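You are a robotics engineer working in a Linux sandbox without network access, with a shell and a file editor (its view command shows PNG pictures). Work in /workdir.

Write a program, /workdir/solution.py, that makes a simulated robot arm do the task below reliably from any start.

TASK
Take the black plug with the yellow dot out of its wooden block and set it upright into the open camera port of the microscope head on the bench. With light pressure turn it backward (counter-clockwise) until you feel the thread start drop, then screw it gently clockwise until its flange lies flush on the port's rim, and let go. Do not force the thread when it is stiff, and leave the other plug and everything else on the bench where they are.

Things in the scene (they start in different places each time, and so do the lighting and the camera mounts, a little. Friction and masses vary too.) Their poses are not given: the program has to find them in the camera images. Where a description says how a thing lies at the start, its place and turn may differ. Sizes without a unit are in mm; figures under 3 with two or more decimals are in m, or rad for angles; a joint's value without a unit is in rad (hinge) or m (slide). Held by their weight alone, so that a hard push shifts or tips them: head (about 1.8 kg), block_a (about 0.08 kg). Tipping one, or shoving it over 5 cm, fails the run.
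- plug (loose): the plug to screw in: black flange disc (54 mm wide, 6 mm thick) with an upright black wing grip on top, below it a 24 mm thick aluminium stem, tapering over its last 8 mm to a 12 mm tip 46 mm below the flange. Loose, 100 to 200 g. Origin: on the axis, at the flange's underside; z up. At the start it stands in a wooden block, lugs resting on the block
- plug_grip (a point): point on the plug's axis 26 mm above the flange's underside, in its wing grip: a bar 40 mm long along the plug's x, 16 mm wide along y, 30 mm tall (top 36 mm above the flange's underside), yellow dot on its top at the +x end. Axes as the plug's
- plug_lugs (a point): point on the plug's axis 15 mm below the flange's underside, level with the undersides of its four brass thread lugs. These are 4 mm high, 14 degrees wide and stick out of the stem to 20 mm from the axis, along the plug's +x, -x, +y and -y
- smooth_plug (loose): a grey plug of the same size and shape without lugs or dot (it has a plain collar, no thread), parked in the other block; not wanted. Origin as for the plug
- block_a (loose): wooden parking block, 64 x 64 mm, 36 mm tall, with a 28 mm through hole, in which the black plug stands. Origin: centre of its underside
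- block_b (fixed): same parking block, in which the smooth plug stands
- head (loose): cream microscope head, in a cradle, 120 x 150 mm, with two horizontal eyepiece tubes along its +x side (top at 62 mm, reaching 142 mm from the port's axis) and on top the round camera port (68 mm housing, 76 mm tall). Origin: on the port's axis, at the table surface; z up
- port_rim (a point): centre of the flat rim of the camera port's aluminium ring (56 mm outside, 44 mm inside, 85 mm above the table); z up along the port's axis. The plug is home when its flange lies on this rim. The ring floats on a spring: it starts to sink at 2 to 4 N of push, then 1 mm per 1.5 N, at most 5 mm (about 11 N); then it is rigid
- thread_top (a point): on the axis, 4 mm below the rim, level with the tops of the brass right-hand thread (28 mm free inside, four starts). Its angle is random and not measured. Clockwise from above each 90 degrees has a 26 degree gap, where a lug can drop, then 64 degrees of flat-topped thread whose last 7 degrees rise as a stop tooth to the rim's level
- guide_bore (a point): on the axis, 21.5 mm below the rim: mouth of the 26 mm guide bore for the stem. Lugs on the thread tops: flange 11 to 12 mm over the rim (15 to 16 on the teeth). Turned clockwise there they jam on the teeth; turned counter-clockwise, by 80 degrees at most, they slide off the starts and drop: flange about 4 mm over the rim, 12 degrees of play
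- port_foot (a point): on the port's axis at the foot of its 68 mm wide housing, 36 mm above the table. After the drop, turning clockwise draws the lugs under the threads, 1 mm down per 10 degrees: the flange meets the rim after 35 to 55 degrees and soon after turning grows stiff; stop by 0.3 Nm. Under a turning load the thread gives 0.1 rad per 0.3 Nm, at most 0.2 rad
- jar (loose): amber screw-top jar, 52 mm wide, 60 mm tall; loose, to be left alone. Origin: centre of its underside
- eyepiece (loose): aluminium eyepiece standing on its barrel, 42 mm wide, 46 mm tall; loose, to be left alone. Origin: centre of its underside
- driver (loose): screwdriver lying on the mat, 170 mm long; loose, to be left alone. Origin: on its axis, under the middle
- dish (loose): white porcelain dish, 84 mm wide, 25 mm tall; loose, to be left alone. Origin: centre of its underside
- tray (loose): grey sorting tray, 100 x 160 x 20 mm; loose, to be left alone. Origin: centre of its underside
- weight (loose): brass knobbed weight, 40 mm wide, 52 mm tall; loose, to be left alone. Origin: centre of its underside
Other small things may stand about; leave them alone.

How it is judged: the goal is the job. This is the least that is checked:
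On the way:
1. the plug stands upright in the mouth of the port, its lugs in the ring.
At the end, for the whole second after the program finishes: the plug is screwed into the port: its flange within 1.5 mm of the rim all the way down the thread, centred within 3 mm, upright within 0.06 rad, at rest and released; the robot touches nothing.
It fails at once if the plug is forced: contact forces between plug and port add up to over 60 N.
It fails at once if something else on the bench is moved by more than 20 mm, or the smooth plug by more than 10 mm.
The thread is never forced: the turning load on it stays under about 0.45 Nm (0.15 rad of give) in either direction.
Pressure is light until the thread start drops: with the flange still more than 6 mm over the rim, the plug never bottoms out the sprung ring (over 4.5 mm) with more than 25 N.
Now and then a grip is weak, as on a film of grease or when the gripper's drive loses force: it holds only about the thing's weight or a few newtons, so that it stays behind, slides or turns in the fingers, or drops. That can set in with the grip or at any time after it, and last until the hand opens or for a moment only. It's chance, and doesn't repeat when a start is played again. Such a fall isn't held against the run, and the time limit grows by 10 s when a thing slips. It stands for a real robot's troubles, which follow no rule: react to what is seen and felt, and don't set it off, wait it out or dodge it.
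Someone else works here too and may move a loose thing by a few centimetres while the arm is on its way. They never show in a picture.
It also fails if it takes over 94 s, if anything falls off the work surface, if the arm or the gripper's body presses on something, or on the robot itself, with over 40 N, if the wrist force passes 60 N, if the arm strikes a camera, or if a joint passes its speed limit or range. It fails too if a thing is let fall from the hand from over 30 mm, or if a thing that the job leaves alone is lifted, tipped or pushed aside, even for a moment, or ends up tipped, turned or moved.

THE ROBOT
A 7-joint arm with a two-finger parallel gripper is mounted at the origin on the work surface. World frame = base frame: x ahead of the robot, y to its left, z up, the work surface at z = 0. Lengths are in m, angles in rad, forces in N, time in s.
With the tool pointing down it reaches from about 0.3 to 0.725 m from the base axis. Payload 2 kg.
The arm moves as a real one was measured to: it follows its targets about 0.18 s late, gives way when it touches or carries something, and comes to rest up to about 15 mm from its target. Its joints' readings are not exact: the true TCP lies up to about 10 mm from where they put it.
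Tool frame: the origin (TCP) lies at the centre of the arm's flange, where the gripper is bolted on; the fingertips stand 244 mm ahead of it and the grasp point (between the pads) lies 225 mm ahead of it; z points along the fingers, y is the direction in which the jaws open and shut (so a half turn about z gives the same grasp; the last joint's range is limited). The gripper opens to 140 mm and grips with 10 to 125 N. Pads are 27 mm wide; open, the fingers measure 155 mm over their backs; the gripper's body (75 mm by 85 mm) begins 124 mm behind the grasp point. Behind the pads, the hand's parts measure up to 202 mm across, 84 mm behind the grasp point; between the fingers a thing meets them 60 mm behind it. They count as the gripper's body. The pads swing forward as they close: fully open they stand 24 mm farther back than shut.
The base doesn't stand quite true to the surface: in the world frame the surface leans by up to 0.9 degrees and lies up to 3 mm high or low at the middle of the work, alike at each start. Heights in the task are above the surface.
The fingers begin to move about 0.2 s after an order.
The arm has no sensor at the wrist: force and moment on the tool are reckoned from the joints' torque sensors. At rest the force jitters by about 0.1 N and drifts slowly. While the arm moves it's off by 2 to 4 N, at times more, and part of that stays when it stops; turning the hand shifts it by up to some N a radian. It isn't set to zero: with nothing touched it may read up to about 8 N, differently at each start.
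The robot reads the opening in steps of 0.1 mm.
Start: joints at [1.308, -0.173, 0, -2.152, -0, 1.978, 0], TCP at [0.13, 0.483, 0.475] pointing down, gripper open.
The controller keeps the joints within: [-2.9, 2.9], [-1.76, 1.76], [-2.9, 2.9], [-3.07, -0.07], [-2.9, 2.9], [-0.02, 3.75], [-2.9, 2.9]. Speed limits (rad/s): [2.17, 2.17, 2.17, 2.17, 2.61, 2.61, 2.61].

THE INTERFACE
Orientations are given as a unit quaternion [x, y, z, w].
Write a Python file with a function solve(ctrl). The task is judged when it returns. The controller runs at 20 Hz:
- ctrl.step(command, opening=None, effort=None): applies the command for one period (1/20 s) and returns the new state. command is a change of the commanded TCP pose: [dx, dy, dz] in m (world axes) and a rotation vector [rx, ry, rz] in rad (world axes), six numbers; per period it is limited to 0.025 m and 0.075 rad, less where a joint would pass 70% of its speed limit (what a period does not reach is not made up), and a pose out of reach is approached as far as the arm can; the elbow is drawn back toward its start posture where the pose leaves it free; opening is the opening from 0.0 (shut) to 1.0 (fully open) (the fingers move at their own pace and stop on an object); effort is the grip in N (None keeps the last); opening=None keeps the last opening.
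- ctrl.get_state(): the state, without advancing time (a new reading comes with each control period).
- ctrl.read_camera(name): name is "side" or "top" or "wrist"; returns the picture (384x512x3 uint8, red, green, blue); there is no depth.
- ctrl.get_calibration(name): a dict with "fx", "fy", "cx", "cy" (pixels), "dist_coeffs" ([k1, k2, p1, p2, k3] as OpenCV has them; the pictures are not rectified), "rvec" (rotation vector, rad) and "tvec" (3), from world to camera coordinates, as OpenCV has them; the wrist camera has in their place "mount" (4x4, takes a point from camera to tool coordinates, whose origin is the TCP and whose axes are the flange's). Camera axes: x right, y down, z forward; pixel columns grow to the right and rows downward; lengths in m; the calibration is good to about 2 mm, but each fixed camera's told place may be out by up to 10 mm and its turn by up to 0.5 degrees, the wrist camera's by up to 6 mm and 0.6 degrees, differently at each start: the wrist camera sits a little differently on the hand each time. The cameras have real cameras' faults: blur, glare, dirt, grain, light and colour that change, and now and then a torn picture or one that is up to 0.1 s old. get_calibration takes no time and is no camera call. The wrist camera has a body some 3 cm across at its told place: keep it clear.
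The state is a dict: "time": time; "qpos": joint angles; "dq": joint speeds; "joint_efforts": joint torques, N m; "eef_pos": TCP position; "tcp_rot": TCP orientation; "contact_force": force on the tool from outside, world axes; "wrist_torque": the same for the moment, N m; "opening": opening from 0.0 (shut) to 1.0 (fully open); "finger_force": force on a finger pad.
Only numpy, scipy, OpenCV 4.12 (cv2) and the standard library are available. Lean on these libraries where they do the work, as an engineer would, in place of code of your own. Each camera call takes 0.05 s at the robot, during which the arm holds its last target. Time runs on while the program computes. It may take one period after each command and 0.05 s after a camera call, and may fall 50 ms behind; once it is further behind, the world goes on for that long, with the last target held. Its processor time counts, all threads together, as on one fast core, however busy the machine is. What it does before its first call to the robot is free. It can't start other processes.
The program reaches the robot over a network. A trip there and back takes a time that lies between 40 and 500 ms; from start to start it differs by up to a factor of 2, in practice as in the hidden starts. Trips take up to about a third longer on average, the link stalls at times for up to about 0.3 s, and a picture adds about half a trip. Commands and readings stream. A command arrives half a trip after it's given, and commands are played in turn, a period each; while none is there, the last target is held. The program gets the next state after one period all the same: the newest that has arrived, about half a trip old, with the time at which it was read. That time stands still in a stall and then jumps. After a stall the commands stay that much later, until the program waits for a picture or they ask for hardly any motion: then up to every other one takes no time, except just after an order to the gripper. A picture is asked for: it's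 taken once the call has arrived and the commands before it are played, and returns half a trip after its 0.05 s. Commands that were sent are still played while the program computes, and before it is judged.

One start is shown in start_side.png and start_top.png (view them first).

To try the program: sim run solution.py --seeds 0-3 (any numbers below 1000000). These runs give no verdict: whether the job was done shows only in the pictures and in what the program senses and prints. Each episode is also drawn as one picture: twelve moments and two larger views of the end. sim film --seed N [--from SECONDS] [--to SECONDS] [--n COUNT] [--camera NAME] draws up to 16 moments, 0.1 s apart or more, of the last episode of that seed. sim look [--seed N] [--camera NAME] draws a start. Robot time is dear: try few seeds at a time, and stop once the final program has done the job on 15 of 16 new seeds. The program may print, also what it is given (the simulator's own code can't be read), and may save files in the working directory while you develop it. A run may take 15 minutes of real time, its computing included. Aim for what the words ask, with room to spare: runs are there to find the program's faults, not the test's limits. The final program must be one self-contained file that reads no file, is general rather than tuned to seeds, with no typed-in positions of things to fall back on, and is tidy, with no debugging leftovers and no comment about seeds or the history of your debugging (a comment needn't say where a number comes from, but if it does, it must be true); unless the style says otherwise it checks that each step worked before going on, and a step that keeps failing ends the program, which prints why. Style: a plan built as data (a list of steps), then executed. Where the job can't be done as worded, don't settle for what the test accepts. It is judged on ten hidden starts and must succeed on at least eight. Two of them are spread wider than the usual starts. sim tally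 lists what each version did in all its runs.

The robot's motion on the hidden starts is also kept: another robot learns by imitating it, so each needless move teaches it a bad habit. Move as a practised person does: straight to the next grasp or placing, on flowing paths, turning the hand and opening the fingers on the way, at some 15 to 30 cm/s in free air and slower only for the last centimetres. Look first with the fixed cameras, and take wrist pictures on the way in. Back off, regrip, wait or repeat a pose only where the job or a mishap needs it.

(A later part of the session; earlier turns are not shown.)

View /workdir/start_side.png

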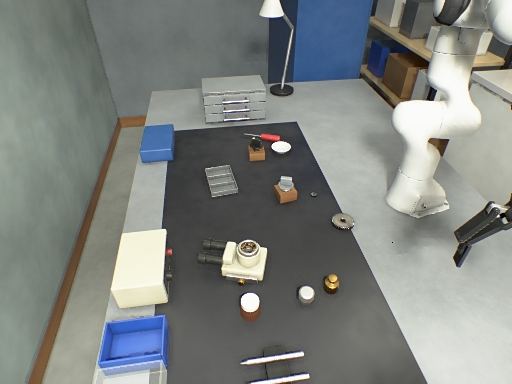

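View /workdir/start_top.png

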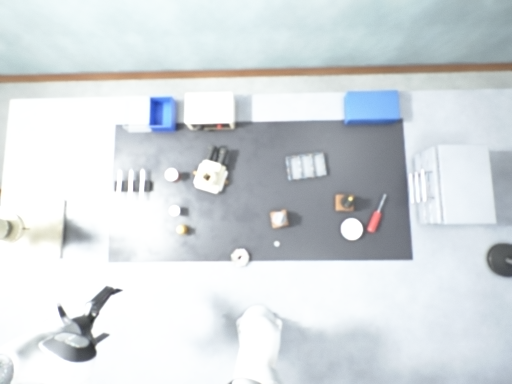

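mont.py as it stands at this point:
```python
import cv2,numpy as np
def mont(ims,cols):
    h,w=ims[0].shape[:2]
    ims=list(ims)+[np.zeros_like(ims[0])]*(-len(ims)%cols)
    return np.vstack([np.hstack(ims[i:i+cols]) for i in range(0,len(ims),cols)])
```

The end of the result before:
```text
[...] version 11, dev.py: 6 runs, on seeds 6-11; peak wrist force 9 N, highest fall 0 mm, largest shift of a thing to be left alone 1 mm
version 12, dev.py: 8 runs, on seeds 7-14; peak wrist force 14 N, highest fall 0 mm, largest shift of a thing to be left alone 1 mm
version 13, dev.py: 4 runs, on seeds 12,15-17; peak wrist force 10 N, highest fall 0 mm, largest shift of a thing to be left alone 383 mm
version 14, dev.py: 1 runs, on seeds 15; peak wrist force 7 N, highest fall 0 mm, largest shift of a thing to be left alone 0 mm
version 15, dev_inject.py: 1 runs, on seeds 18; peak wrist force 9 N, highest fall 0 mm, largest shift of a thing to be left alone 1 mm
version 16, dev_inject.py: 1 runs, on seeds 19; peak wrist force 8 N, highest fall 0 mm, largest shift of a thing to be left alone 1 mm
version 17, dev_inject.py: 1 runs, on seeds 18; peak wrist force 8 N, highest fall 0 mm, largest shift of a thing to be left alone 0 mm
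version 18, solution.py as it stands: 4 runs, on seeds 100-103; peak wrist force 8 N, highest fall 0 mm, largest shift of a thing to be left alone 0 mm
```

```bash
cd /workdir; sim run solution.py --seeds 104-109 | grep -v drawn
```

```text
seed 104: ran (21.59 s, 0.05 s of it while the program computed)
  peaks (forces smoothed over 0.04 s; joint_speed as a share of its limit): {'wrist_N': 6.98, 'joint_speed': 0.36}
  printed:
    the plug is screwed home
seed 105: ran (24.23 s, 0.06 s of it while the program computed)
  peaks (forces smoothed over 0.04 s; joint_speed as a share of its limit): {'wrist_N': 7.92, 'joint_speed': 0.32}; upsets: ['head was moved 29 mm at 9.3 s']
  printed:
    set it into the port: the port is not in view
    the plug is screwed home
seed 106: ran (28.05 s, 0.05 s of it while the program computed)
  peaks (forces smoothed over 0.04 s; joint_speed as a share of its limit): {'wrist_N': 6.84, 'joint_speed': 0.26}
  printed:
    the plug is screwed home
seed 107: ran (21.02 s, 0.06 s of it while the program computed)
  peaks (forces smoothed over 0.04 s; joint_speed as a share of its limit): {'wrist_N': 6.06, 'joint_speed': 0.34}
  printed:
    the plug is screwed home
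seed 108: ran (22.57 s)
  peaks (forces smoothed over 0.04 s; joint_speed as a share of its limit): {'wrist_N': 7.3, 'joint_speed': 0.23}; upsets: ['head was moved 27 mm at 3.3 s']
  printed:
    the plug is screwed home
seed 109: ran (24.02 s)
  peaks (forces smoothed over 0.04 s; joint_speed as a share of its limit): {'wrist_N': 7.38, 'joint_speed': 0.25}
  printed:
    calibrate the wrist camera: the wrist camera does not show the finger pads
    the plug is screwed home
6 run
```

```bash
cd /workdir; sim run solution.py --seeds 110-115 | grep -v drawn; python3 - <<'E'
import cv2,glob,numpy as np
from mont import mont
ims=[]
for s in range(100,116):
    f=sorted(glob.glob(f'pics/film_*_{s}.png'))[-1];im=cv2.imread(f)[675:]
    a=np.hstack([im[110:350,200:440],cv2.resize(im[90:350,700:1090],(360,240))]);cv2.putText(a,str(s),(4,232),0,.6,(255,0,255),2);ims.append(a)
cv2.imwrite('m.png',mont(ims,3))
E
sim tally | tail -1
```

View /workdir/m.png

```text
seed 110: ran (21.4 s, 0.06 s of it while the program computed)
  peaks (forces smoothed over 0.04 s; joint_speed as a share of its limit): {'wrist_N': 6.8, 'joint_speed': 0.22}
  printed:
    the plug is screwed home
seed 111: ran (23.27 s, 0.05 s of it while the program computed)
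  peaks (forces smoothed over 0.04 s; joint_speed as a share of its limit): {'wrist_N': 7.99, 'joint_speed': 0.25}
  printed:
    the plug is screwed home
seed 112: ran (27.31 s, 0.05 s of it while the program computed)
  peaks (forces smoothed over 0.04 s; joint_speed as a share of its limit): {'wrist_N': 8.27, 'joint_speed': 0.23}
  printed:
    grip the plug: the fingers have no firm hold on the wing
    the plug is screwed home
seed 113: ran (22.57 s)
  peaks (forces smoothed over 0.04 s; joint_speed as a share of its limit): {'wrist_N': 8.03, 'joint_speed': 0.23}
  printed:
    the plug is screwed home
seed 114: ran (21.58 s)
  peaks (forces smoothed over 0.04 s; joint_speed as a share of its limit): {'wrist_N': 7.71, 'joint_speed': 0.34}
  printed:
    the plug is screwed home
seed 115: ran (26.17 s)
  peaks (forces smoothed over 0.04 s; joint_speed as a share of its limit): {'wrist_N': 7.32, 'joint_speed': 0.43}
  printed:
    carry it to the port: the grip has gone weak
    the plug is screwed home
6 run
version 18, solution.py as it stands: 16 runs, on seeds 100-115; peak wrist force 8 N, highest fall 0 mm, largest shift of a thing to be left alone 1 mm
```

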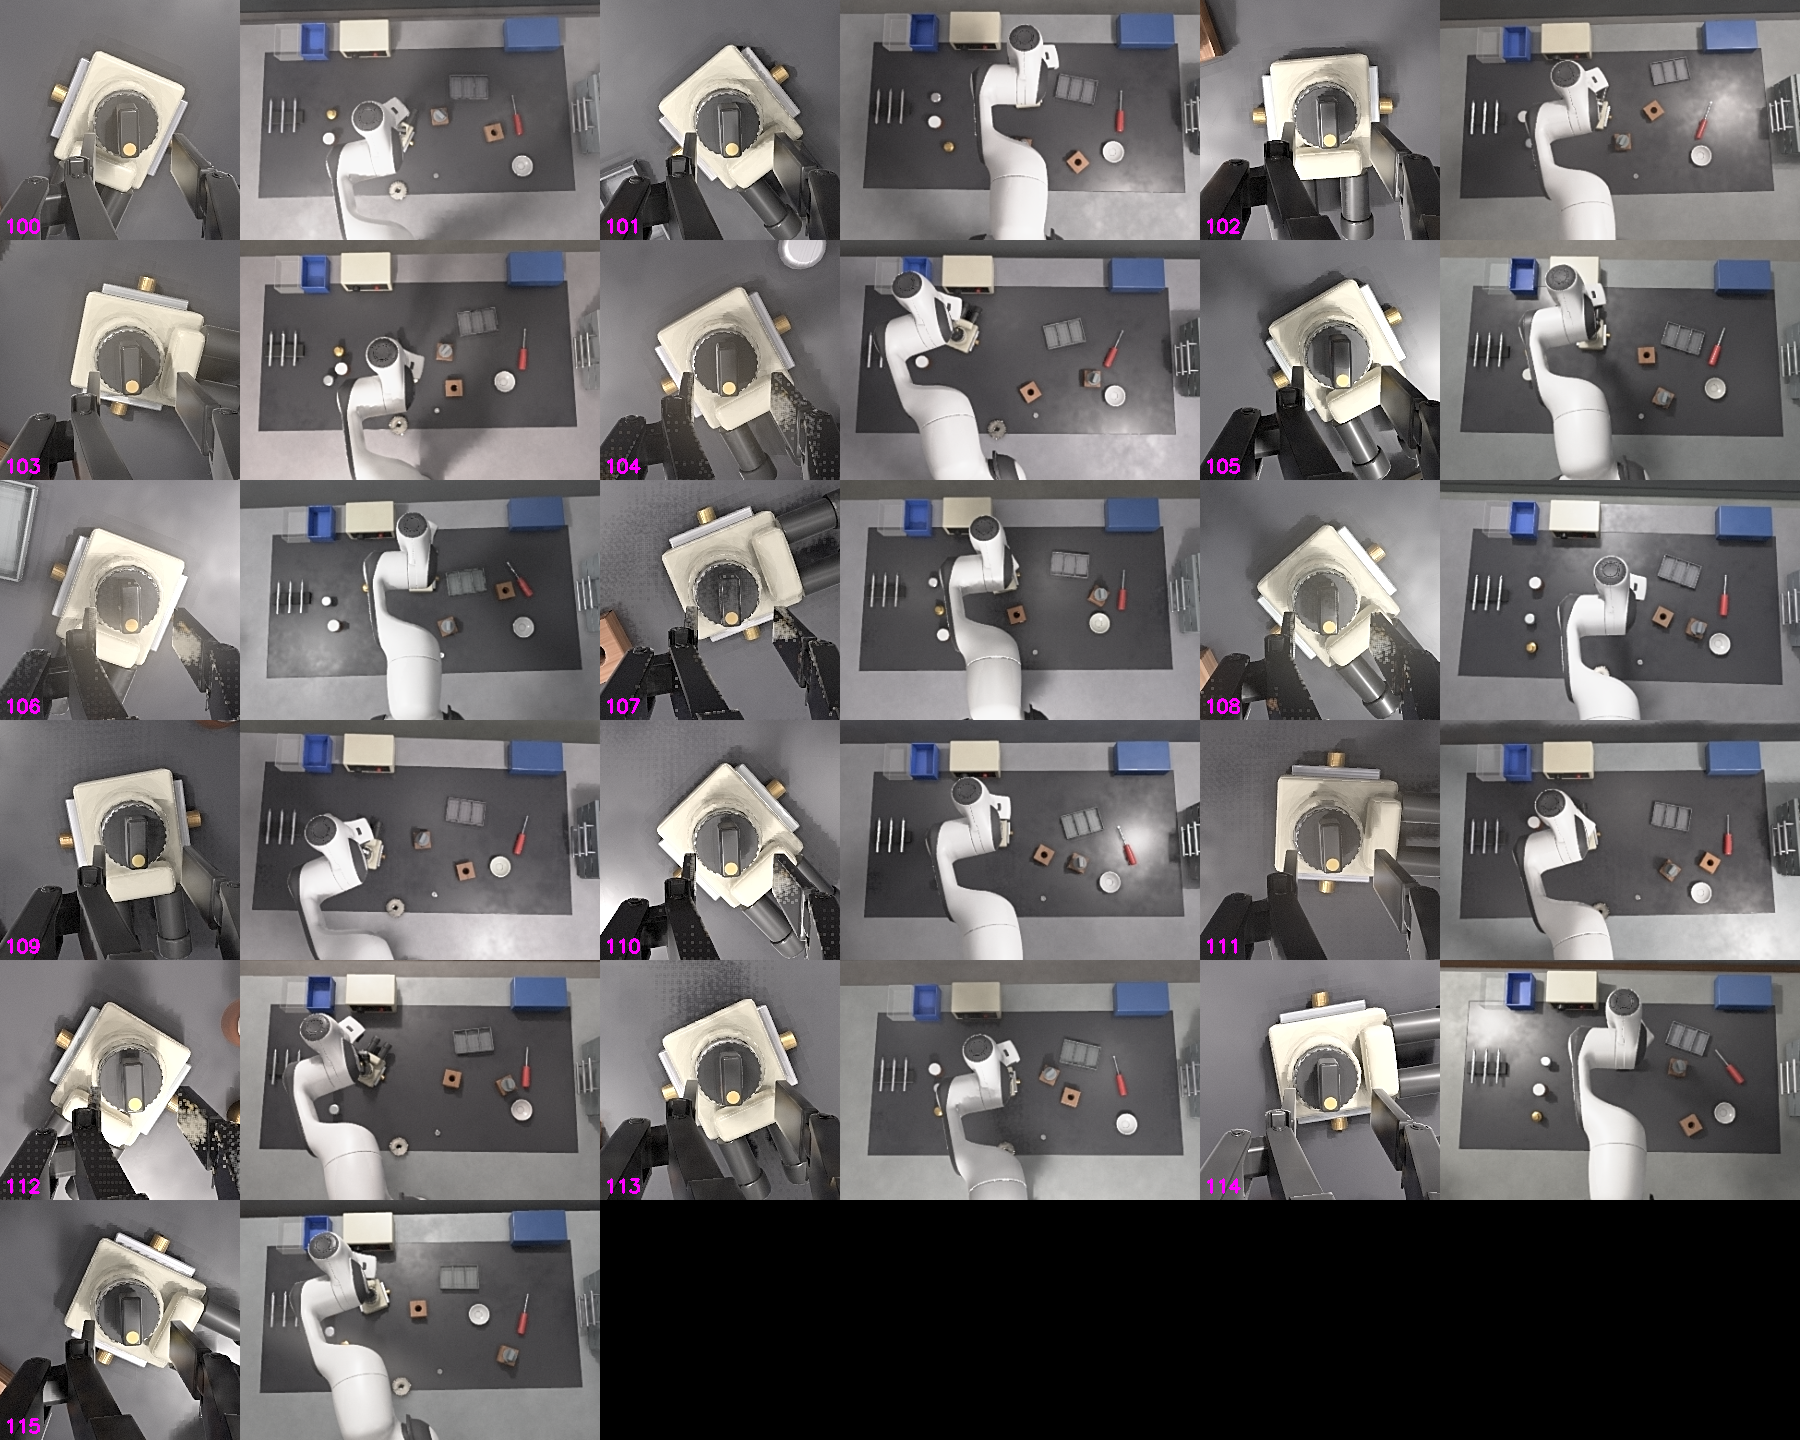

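```bash
cd /workdir; sim film --seed 112 --from 5.5 --to 13 --n 12 --camera wrist; cp $(ls -t pics/part_*_112.png | head -1) m.png; sed -n '1,30p;1015,1068p' solution.py
```

View /workdir/m.png

```text
picture: /workdir/pics/part_1_112.png
"""Take the black plug from its block and screw it into the microscope head's camera port.

The job is the list PLAN at the end of this file. Lengths are in m, angles in rad.
"""
from collections import Counter, deque
from dataclasses import dataclass
from functools import cached_property
from typing import Callable

import cv2
import numpy as np
from scipy.optimize import least_squares
from scipy.spatial.transform import Rotation

cv2.setNumThreads(1)

# The things. Plug heights count from its flange's underside, the others from the bench.
FLANGE_RADIUS, FLANGE_THICKNESS = 0.027, 0.006
WING_WIDTH, WING_TOP = 0.016, 0.036
DOT_RADIUS, DOT_OFFSET = 0.0055, 0.012
PARKED_HEIGHT = 0.051                     # flange of a plug standing in its block
RIM_HEIGHT, RING_RADIUS, THREAD_RADIUS, THREAD_DEPTH = 0.085, 0.022, 0.014, 0.004
THREAD_STIFFNESS, TURN_STIFFNESS = 3.0, 1.8     # Nm/rad: the thread alone, and felt through the pads

# The gripper.
FULL_OPENING = 0.140
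FINGERTIPS, FINGER_LINK = 0.244, 0.100    # reach of the shut fingers; the link the pads swing on
PAD_STIFFNESS = 25e3                      # N per m of gap
PAD_WIDTH, PAD_THICKNESS, PAD_TAPER = 0.0252, 0.0064, 0.0006    # the pads' outline as the camera sees it


@dataclass(frozen=True)
class Step:
    name: str
    action: Callable
    tries: int = 4


PLAN = [
    Step("survey the bench", survey_bench),
    Step("calibrate the wrist camera", calibrate_camera),
    Step("approach the plug", approach_plug),
    Step("grip the plug", grip_plug),
    Step("carry it to the port", carry_plug),
    Step("set it into the port", insert_plug),
    Step("find the thread start", find_thread_start),
    Step("screw it home", screw_plug),
    Step("let go", release_plug),
    Step("see that it stayed", see_plug_in_port),
]

# What to do after a mishap, and where the plan goes on (None: with the step that failed).
BACK_OFF = Step("back off", back_off)
BETTER_VIEW = Step("move to a better view", shift_viewpoint)
REGRIP = Step("grip it again in the port", regrip_in_port)
REMEDIES = {
    "fetch again": ([BACK_OFF], "grip the plug"),
    "look from aside": ([Step("step aside", step_aside)], None),
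    "put back": ([Step("put it back", put_back), BACK_OFF], "grip the plug"),
    "look again": ([BETTER_VIEW], None),
    "set it in again": ([BETTER_VIEW], "set it into the port"),
    "find it in the port": ([BACK_OFF, Step("look for it", see_plug_in_port), REGRIP], "find the thread start"),
    "grip it deeper": ([REGRIP], "find the thread start"),
    "grip again": ([REGRIP], None),
    "start the thread again": ([], "find the thread start"),
}


def solve(ctrl):
    job, todo, failures = Job(ctrl), list(PLAN), Counter()
    while todo:
        step = todo[0]
        try:
            step.action(job)
            todo.pop(0)
        except Trouble as trouble:
            failures[step] += 1
            print(f"{step.name}: {trouble}")
            if failures[step] >= step.tries:
                print(f"giving up: '{step.name}' failed {failures[step]} times")
                return
            extra, resume = REMEDIES.get(trouble.remedy, ([], None))
            todo = extra + (PLAN[[other.name for other in PLAN].index(resume):] if resume else todo)
    print("the plug is screwed home")
```

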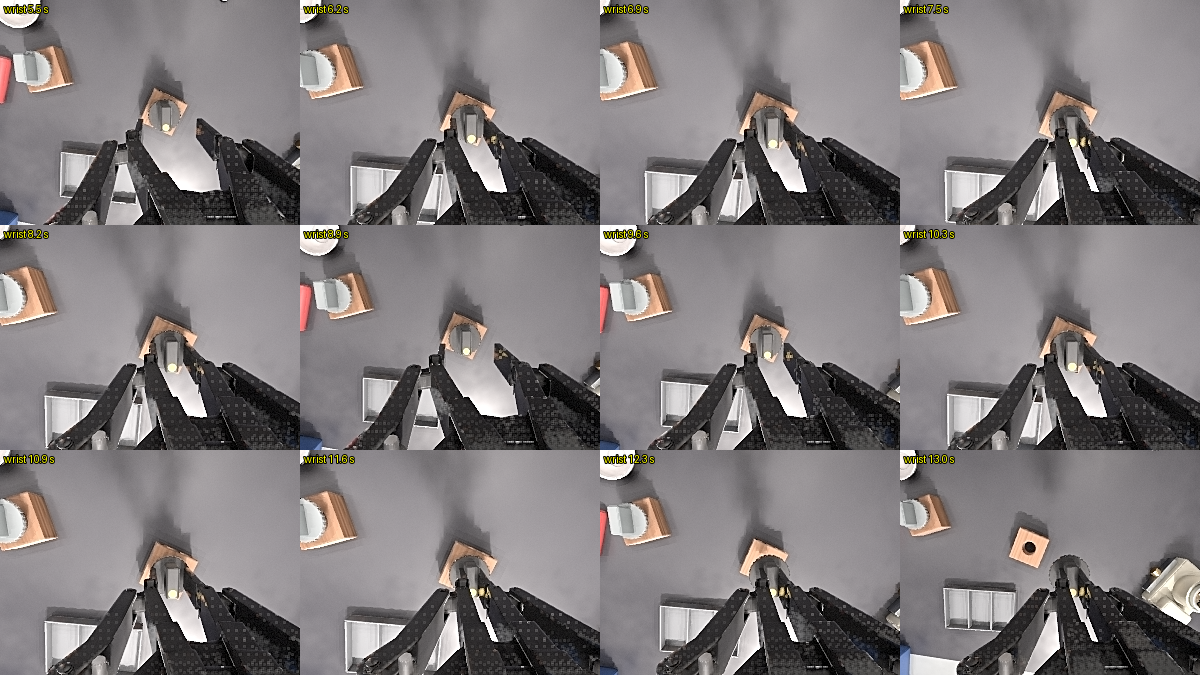

